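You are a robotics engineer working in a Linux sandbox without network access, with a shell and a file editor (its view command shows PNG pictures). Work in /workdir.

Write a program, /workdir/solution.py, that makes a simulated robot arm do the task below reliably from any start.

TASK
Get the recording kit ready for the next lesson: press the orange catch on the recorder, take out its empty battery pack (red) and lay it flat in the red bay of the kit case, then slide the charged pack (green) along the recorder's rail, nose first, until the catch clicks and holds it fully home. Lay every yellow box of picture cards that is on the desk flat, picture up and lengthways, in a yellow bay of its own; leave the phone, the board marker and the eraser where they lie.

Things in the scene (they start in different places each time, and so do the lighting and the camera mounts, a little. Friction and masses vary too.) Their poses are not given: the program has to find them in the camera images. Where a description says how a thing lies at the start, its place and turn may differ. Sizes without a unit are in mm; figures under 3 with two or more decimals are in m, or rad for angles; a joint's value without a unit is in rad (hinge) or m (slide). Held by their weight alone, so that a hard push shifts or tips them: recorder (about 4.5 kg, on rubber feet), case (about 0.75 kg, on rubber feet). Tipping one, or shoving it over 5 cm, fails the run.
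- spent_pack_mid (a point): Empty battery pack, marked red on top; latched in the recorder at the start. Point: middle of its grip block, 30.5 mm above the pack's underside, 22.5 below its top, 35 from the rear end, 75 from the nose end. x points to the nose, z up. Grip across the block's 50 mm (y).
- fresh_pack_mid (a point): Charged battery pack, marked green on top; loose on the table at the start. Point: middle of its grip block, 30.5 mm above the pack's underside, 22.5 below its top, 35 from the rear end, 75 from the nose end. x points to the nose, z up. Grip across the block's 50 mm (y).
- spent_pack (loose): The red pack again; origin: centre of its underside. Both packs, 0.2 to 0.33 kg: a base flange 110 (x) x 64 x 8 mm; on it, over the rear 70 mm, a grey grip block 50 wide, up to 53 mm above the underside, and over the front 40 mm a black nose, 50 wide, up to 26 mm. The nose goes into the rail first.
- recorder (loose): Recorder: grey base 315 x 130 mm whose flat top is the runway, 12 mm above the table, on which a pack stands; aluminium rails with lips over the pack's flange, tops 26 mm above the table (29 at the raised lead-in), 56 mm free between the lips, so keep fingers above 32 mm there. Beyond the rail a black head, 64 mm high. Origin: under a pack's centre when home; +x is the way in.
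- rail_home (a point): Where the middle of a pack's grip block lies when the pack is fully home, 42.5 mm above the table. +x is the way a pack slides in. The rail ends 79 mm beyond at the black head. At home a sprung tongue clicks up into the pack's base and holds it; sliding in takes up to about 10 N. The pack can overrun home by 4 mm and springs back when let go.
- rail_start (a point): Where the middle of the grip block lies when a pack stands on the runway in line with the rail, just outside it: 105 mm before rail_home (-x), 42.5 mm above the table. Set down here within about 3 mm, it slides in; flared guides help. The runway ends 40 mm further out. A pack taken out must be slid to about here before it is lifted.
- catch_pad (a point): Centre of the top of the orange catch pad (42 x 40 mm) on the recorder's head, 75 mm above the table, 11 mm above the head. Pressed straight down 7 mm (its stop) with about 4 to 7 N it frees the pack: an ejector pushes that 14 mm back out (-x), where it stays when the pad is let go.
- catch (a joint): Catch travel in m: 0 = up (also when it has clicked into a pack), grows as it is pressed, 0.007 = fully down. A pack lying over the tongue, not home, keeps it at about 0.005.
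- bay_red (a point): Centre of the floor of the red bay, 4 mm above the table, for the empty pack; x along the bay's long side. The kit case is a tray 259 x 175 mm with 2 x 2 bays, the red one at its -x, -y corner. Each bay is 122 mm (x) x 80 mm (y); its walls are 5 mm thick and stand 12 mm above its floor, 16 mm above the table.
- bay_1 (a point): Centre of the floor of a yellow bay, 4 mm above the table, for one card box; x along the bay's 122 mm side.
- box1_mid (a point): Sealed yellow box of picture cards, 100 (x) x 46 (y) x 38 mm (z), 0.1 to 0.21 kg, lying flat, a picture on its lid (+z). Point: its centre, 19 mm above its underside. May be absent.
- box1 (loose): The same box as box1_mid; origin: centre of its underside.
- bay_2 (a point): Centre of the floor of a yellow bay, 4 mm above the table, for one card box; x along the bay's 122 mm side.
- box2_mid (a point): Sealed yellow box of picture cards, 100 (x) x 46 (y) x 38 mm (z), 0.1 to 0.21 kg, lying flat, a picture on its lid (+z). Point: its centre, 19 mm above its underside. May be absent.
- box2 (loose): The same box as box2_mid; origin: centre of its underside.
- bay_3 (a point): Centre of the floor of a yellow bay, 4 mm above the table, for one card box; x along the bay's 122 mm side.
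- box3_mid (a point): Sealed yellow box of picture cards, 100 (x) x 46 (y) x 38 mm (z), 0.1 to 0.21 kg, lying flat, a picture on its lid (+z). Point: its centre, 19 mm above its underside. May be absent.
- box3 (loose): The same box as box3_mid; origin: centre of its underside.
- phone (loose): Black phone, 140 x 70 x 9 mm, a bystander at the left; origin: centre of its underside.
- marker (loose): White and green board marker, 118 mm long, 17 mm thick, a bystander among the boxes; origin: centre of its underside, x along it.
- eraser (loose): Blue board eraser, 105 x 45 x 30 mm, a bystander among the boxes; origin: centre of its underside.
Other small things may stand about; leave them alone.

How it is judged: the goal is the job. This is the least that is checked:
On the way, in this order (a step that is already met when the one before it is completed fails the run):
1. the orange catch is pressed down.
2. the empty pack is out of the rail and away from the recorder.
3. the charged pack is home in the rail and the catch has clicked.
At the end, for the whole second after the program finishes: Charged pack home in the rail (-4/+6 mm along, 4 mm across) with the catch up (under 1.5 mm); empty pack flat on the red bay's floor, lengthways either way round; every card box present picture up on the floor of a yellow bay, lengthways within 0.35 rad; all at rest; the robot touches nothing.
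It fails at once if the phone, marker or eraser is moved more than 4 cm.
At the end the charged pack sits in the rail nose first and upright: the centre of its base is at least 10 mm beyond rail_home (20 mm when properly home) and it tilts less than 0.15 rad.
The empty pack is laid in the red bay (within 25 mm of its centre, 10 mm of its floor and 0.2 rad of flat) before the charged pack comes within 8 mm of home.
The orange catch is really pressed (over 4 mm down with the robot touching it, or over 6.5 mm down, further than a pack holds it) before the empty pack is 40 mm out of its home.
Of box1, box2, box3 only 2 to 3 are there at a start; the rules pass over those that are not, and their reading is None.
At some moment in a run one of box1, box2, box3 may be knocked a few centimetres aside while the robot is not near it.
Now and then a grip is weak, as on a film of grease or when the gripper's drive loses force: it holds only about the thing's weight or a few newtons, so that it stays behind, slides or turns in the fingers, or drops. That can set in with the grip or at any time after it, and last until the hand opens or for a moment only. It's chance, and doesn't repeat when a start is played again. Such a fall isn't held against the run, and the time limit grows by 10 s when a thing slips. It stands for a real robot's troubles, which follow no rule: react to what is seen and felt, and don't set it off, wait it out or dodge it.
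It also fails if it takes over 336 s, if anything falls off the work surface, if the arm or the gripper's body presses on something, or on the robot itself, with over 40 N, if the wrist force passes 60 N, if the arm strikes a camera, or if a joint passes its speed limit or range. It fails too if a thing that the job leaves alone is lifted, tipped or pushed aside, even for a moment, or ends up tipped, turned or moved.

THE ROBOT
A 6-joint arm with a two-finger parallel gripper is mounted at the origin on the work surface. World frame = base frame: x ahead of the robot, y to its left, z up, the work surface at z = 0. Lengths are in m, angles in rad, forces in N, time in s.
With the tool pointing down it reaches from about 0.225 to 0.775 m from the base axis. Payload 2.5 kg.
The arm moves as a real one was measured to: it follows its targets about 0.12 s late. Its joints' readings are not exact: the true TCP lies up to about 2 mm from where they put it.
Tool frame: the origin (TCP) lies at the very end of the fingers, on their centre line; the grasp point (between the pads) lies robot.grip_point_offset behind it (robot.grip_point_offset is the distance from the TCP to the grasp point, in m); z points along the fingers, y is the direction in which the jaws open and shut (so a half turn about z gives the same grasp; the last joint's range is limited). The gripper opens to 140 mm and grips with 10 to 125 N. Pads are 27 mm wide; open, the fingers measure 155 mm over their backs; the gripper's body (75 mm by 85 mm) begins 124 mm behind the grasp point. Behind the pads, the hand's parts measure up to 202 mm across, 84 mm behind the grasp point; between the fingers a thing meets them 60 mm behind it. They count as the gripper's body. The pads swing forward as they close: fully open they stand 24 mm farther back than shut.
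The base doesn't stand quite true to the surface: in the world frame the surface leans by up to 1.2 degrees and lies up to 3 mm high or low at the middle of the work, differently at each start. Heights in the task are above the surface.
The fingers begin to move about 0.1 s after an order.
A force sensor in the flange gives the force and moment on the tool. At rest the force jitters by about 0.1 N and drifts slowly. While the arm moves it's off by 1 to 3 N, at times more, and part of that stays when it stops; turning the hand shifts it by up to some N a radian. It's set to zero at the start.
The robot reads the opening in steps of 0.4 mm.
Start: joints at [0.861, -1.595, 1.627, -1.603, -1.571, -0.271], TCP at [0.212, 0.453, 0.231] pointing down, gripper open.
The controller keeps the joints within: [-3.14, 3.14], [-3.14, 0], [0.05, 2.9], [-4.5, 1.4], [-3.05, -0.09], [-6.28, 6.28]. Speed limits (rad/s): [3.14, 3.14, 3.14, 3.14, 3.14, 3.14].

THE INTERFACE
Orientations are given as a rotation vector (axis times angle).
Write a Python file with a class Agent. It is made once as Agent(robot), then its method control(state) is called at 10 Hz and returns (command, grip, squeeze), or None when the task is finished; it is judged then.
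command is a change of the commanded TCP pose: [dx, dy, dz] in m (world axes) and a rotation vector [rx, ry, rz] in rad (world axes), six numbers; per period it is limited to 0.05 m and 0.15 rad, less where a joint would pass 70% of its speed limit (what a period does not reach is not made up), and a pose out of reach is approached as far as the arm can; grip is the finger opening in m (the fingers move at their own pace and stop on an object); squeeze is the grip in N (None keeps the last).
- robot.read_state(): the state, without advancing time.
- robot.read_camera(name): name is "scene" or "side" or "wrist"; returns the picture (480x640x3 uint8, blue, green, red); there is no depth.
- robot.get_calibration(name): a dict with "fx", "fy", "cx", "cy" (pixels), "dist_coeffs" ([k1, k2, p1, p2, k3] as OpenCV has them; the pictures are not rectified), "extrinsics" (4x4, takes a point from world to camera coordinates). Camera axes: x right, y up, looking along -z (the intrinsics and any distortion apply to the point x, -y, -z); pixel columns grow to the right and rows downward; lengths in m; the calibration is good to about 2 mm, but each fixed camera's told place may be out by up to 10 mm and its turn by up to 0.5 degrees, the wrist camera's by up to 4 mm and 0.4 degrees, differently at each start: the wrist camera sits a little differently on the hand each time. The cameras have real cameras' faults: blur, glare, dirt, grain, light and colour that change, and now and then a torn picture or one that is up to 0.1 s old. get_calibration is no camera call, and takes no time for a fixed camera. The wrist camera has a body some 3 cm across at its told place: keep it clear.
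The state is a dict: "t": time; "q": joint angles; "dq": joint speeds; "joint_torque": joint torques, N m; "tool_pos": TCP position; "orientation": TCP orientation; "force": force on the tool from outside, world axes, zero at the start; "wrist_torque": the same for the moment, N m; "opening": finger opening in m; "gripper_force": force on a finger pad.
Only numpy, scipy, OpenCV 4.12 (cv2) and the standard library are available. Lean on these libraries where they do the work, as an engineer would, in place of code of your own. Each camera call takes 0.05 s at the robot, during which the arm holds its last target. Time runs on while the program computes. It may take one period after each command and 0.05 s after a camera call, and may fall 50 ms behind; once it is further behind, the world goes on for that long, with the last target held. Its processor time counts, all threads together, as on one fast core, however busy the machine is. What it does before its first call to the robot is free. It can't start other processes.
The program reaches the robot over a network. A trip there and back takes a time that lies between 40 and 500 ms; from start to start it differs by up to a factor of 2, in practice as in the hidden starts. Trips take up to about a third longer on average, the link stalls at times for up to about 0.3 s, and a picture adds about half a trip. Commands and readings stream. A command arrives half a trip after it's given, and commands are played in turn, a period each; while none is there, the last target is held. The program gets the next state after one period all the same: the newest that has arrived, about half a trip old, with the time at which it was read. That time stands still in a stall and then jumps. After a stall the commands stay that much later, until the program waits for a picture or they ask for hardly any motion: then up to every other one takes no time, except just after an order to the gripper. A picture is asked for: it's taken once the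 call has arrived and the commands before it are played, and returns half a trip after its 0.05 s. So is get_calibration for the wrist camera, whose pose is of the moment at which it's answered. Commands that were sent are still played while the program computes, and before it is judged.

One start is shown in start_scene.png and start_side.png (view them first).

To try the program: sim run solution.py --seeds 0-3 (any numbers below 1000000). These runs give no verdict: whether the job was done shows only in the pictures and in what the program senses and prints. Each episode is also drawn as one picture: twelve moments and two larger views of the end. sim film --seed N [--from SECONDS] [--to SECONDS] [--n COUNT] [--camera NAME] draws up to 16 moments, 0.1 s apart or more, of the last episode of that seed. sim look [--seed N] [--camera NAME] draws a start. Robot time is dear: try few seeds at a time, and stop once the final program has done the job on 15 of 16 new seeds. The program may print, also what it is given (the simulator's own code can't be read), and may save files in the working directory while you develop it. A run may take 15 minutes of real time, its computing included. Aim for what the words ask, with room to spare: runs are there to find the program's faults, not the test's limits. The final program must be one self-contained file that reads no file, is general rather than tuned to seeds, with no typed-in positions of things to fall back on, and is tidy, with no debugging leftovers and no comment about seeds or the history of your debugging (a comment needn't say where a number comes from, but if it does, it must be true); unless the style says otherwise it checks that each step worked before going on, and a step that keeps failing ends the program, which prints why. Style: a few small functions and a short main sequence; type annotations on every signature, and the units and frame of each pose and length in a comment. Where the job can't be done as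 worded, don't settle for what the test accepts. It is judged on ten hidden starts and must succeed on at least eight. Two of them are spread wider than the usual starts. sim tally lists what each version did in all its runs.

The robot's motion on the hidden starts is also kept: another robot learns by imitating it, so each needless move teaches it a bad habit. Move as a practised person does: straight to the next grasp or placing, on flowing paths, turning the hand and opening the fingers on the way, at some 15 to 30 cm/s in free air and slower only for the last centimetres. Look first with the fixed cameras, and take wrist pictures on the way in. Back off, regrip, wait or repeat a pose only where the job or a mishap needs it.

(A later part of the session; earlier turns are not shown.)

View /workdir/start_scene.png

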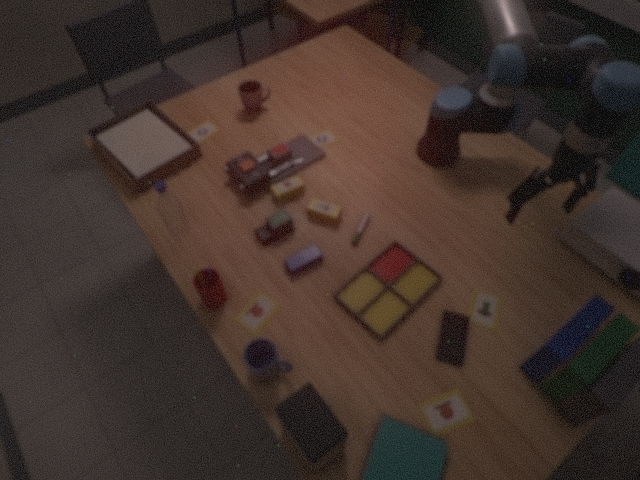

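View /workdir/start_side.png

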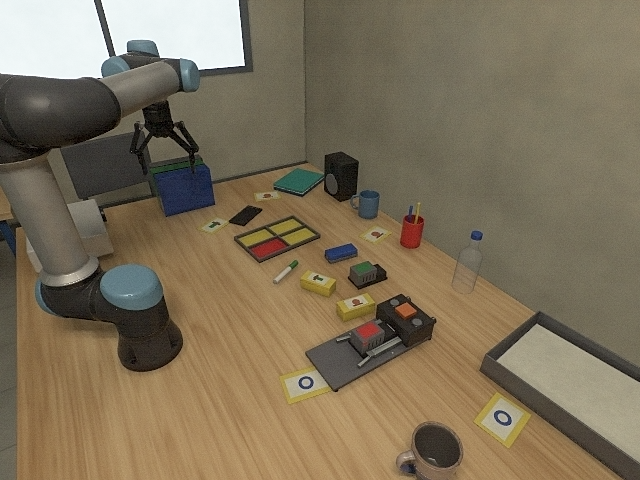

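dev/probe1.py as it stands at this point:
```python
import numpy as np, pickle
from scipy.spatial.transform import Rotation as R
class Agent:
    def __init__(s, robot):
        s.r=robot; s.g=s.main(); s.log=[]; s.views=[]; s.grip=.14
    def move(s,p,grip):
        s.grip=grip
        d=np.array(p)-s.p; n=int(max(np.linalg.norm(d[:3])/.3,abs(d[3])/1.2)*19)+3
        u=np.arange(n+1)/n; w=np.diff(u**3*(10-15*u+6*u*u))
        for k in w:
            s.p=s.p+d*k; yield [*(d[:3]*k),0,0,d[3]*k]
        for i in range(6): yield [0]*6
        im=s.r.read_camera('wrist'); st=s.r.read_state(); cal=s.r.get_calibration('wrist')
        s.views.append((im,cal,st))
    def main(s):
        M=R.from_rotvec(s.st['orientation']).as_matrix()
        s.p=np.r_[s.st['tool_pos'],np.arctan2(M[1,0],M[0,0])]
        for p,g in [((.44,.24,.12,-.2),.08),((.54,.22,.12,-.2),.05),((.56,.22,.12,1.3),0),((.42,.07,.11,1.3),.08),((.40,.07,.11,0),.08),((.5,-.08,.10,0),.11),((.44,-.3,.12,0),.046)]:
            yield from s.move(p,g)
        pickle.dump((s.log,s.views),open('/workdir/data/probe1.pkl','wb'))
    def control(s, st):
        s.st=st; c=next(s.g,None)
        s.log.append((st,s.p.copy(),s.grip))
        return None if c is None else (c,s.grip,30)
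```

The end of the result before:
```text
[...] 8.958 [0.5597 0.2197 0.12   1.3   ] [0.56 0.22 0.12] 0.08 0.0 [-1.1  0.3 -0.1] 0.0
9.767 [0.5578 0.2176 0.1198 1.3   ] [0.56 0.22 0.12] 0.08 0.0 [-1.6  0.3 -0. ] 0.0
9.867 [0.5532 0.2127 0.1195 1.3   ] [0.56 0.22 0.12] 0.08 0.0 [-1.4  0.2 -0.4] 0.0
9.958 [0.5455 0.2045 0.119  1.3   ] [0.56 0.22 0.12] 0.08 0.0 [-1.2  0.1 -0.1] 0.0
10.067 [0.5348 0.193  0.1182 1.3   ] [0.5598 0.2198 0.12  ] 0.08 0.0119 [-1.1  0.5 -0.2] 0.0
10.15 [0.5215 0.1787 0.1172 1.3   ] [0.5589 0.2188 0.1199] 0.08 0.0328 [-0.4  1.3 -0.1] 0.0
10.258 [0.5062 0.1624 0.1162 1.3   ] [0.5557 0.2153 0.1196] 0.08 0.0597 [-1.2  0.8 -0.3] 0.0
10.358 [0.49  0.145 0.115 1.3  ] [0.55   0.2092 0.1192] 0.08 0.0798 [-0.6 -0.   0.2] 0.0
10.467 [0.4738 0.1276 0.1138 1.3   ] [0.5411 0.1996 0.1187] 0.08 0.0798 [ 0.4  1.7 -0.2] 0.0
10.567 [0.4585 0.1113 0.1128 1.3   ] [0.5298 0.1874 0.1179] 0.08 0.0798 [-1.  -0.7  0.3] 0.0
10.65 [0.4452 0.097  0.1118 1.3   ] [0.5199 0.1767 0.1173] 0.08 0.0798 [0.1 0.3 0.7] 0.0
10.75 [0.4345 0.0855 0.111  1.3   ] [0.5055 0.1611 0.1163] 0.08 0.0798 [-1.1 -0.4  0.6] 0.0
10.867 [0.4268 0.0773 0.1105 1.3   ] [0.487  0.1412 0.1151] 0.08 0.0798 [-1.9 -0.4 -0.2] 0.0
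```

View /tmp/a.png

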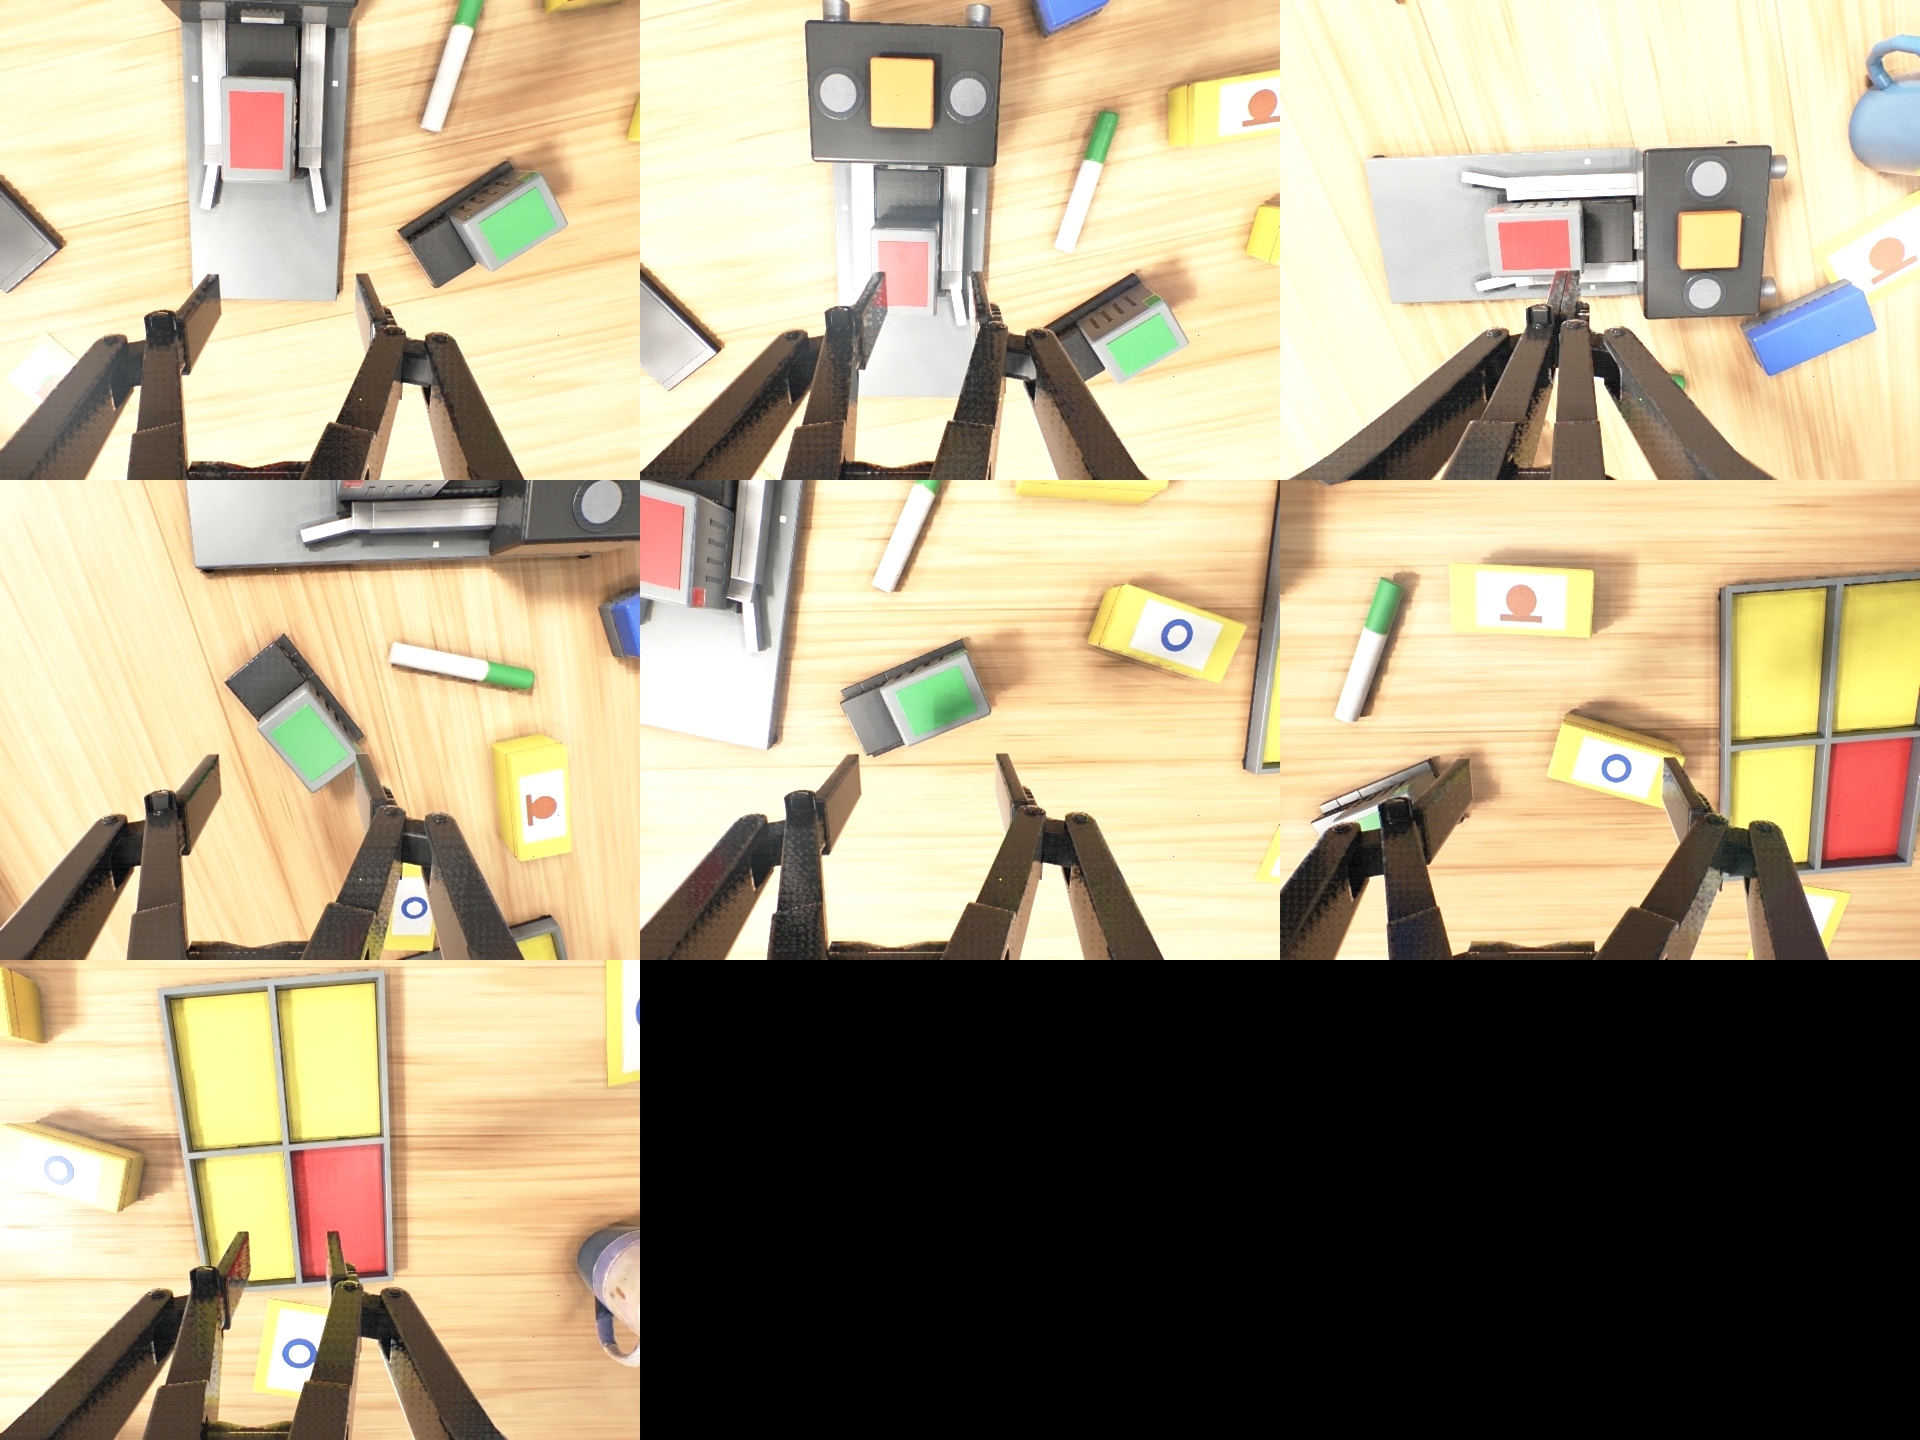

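```bash
cd /workdir; python3 - <<'E'
import pickle,cv2,numpy as np
log,V=pickle.load(open('/workdir/data/probe1.pkl','rb'))
def proj(cal,P):
    E=np.diag([1,-1,-1,1])@cal['extrinsics'];K=np.array([[cal['fx'],0,cal['cx']],[0,cal['fy'],cal['cy']],[0,0,1]])
    return cv2.projectPoints(P.reshape(-1,3),cv2.Rodrigues(E[:3,:3])[0],E[:3,3],K,cal['dist_coeffs'])[0].reshape(*P.shape[:-1],2).astype(np.float32)
def rect(v,x,y,a,z,cx=0):
    U,W=np.meshgrid(np.arange(-320,320)/3200+cx,-np.arange(-256,256)/3200)
    P=np.dstack([x+U*np.cos(a)-W*np.sin(a),y+U*np.sin(a)+W*np.cos(a),U*0+z])
    im=cv2.remap(v[0],proj(v[1],P),None,cv2.INTER_CUBIC)
    for i in range(0,640,32):
        for j in range(0,512,32): cv2.circle(im,(i,j),1,(255,0,0),-1)
        cv2.putText(im,str(round((i-320)/3.2+cx*1000)),(i-8,10),0,.3,(255,0,0))
    for j in range(0,512,32): cv2.putText(im,str(round(-(j-256)/3.2)),(0,j+3),0,.3,(255,0,0))
    return im
r=(.538,.219,-.2)
ims=[rect(V[1],*r,.064,.07),rect(V[1],*r,.075,.07),rect(V[0],*r,.065,-.02),rect(V[0],*r,.026,-.02),rect(V[0],*r,.012,-.08),rect(V[2],*r,.026,0),rect(V[5],.59,-.05,1.55,.038),rect(V[4],.425,.075,2,.053),rect(V[6],.53,-.29,.05,.016)]
cv2.imwrite('/tmp/a.png',np.vstack([np.hstack(ims[i:i+3]) for i in (0,3,6)]))
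d=pickle.load(open('data/start2.pkl','rb'))
cv2.imwrite('/tmp/b.png',cv2.resize(np.vstack([d['wrist'][0][250:],V[1][0][250:]]),None,fx=3,fy=3,interpolation=cv2.INTER_CUBIC))
E
```

View /tmp/a.png

View /tmp/b.png

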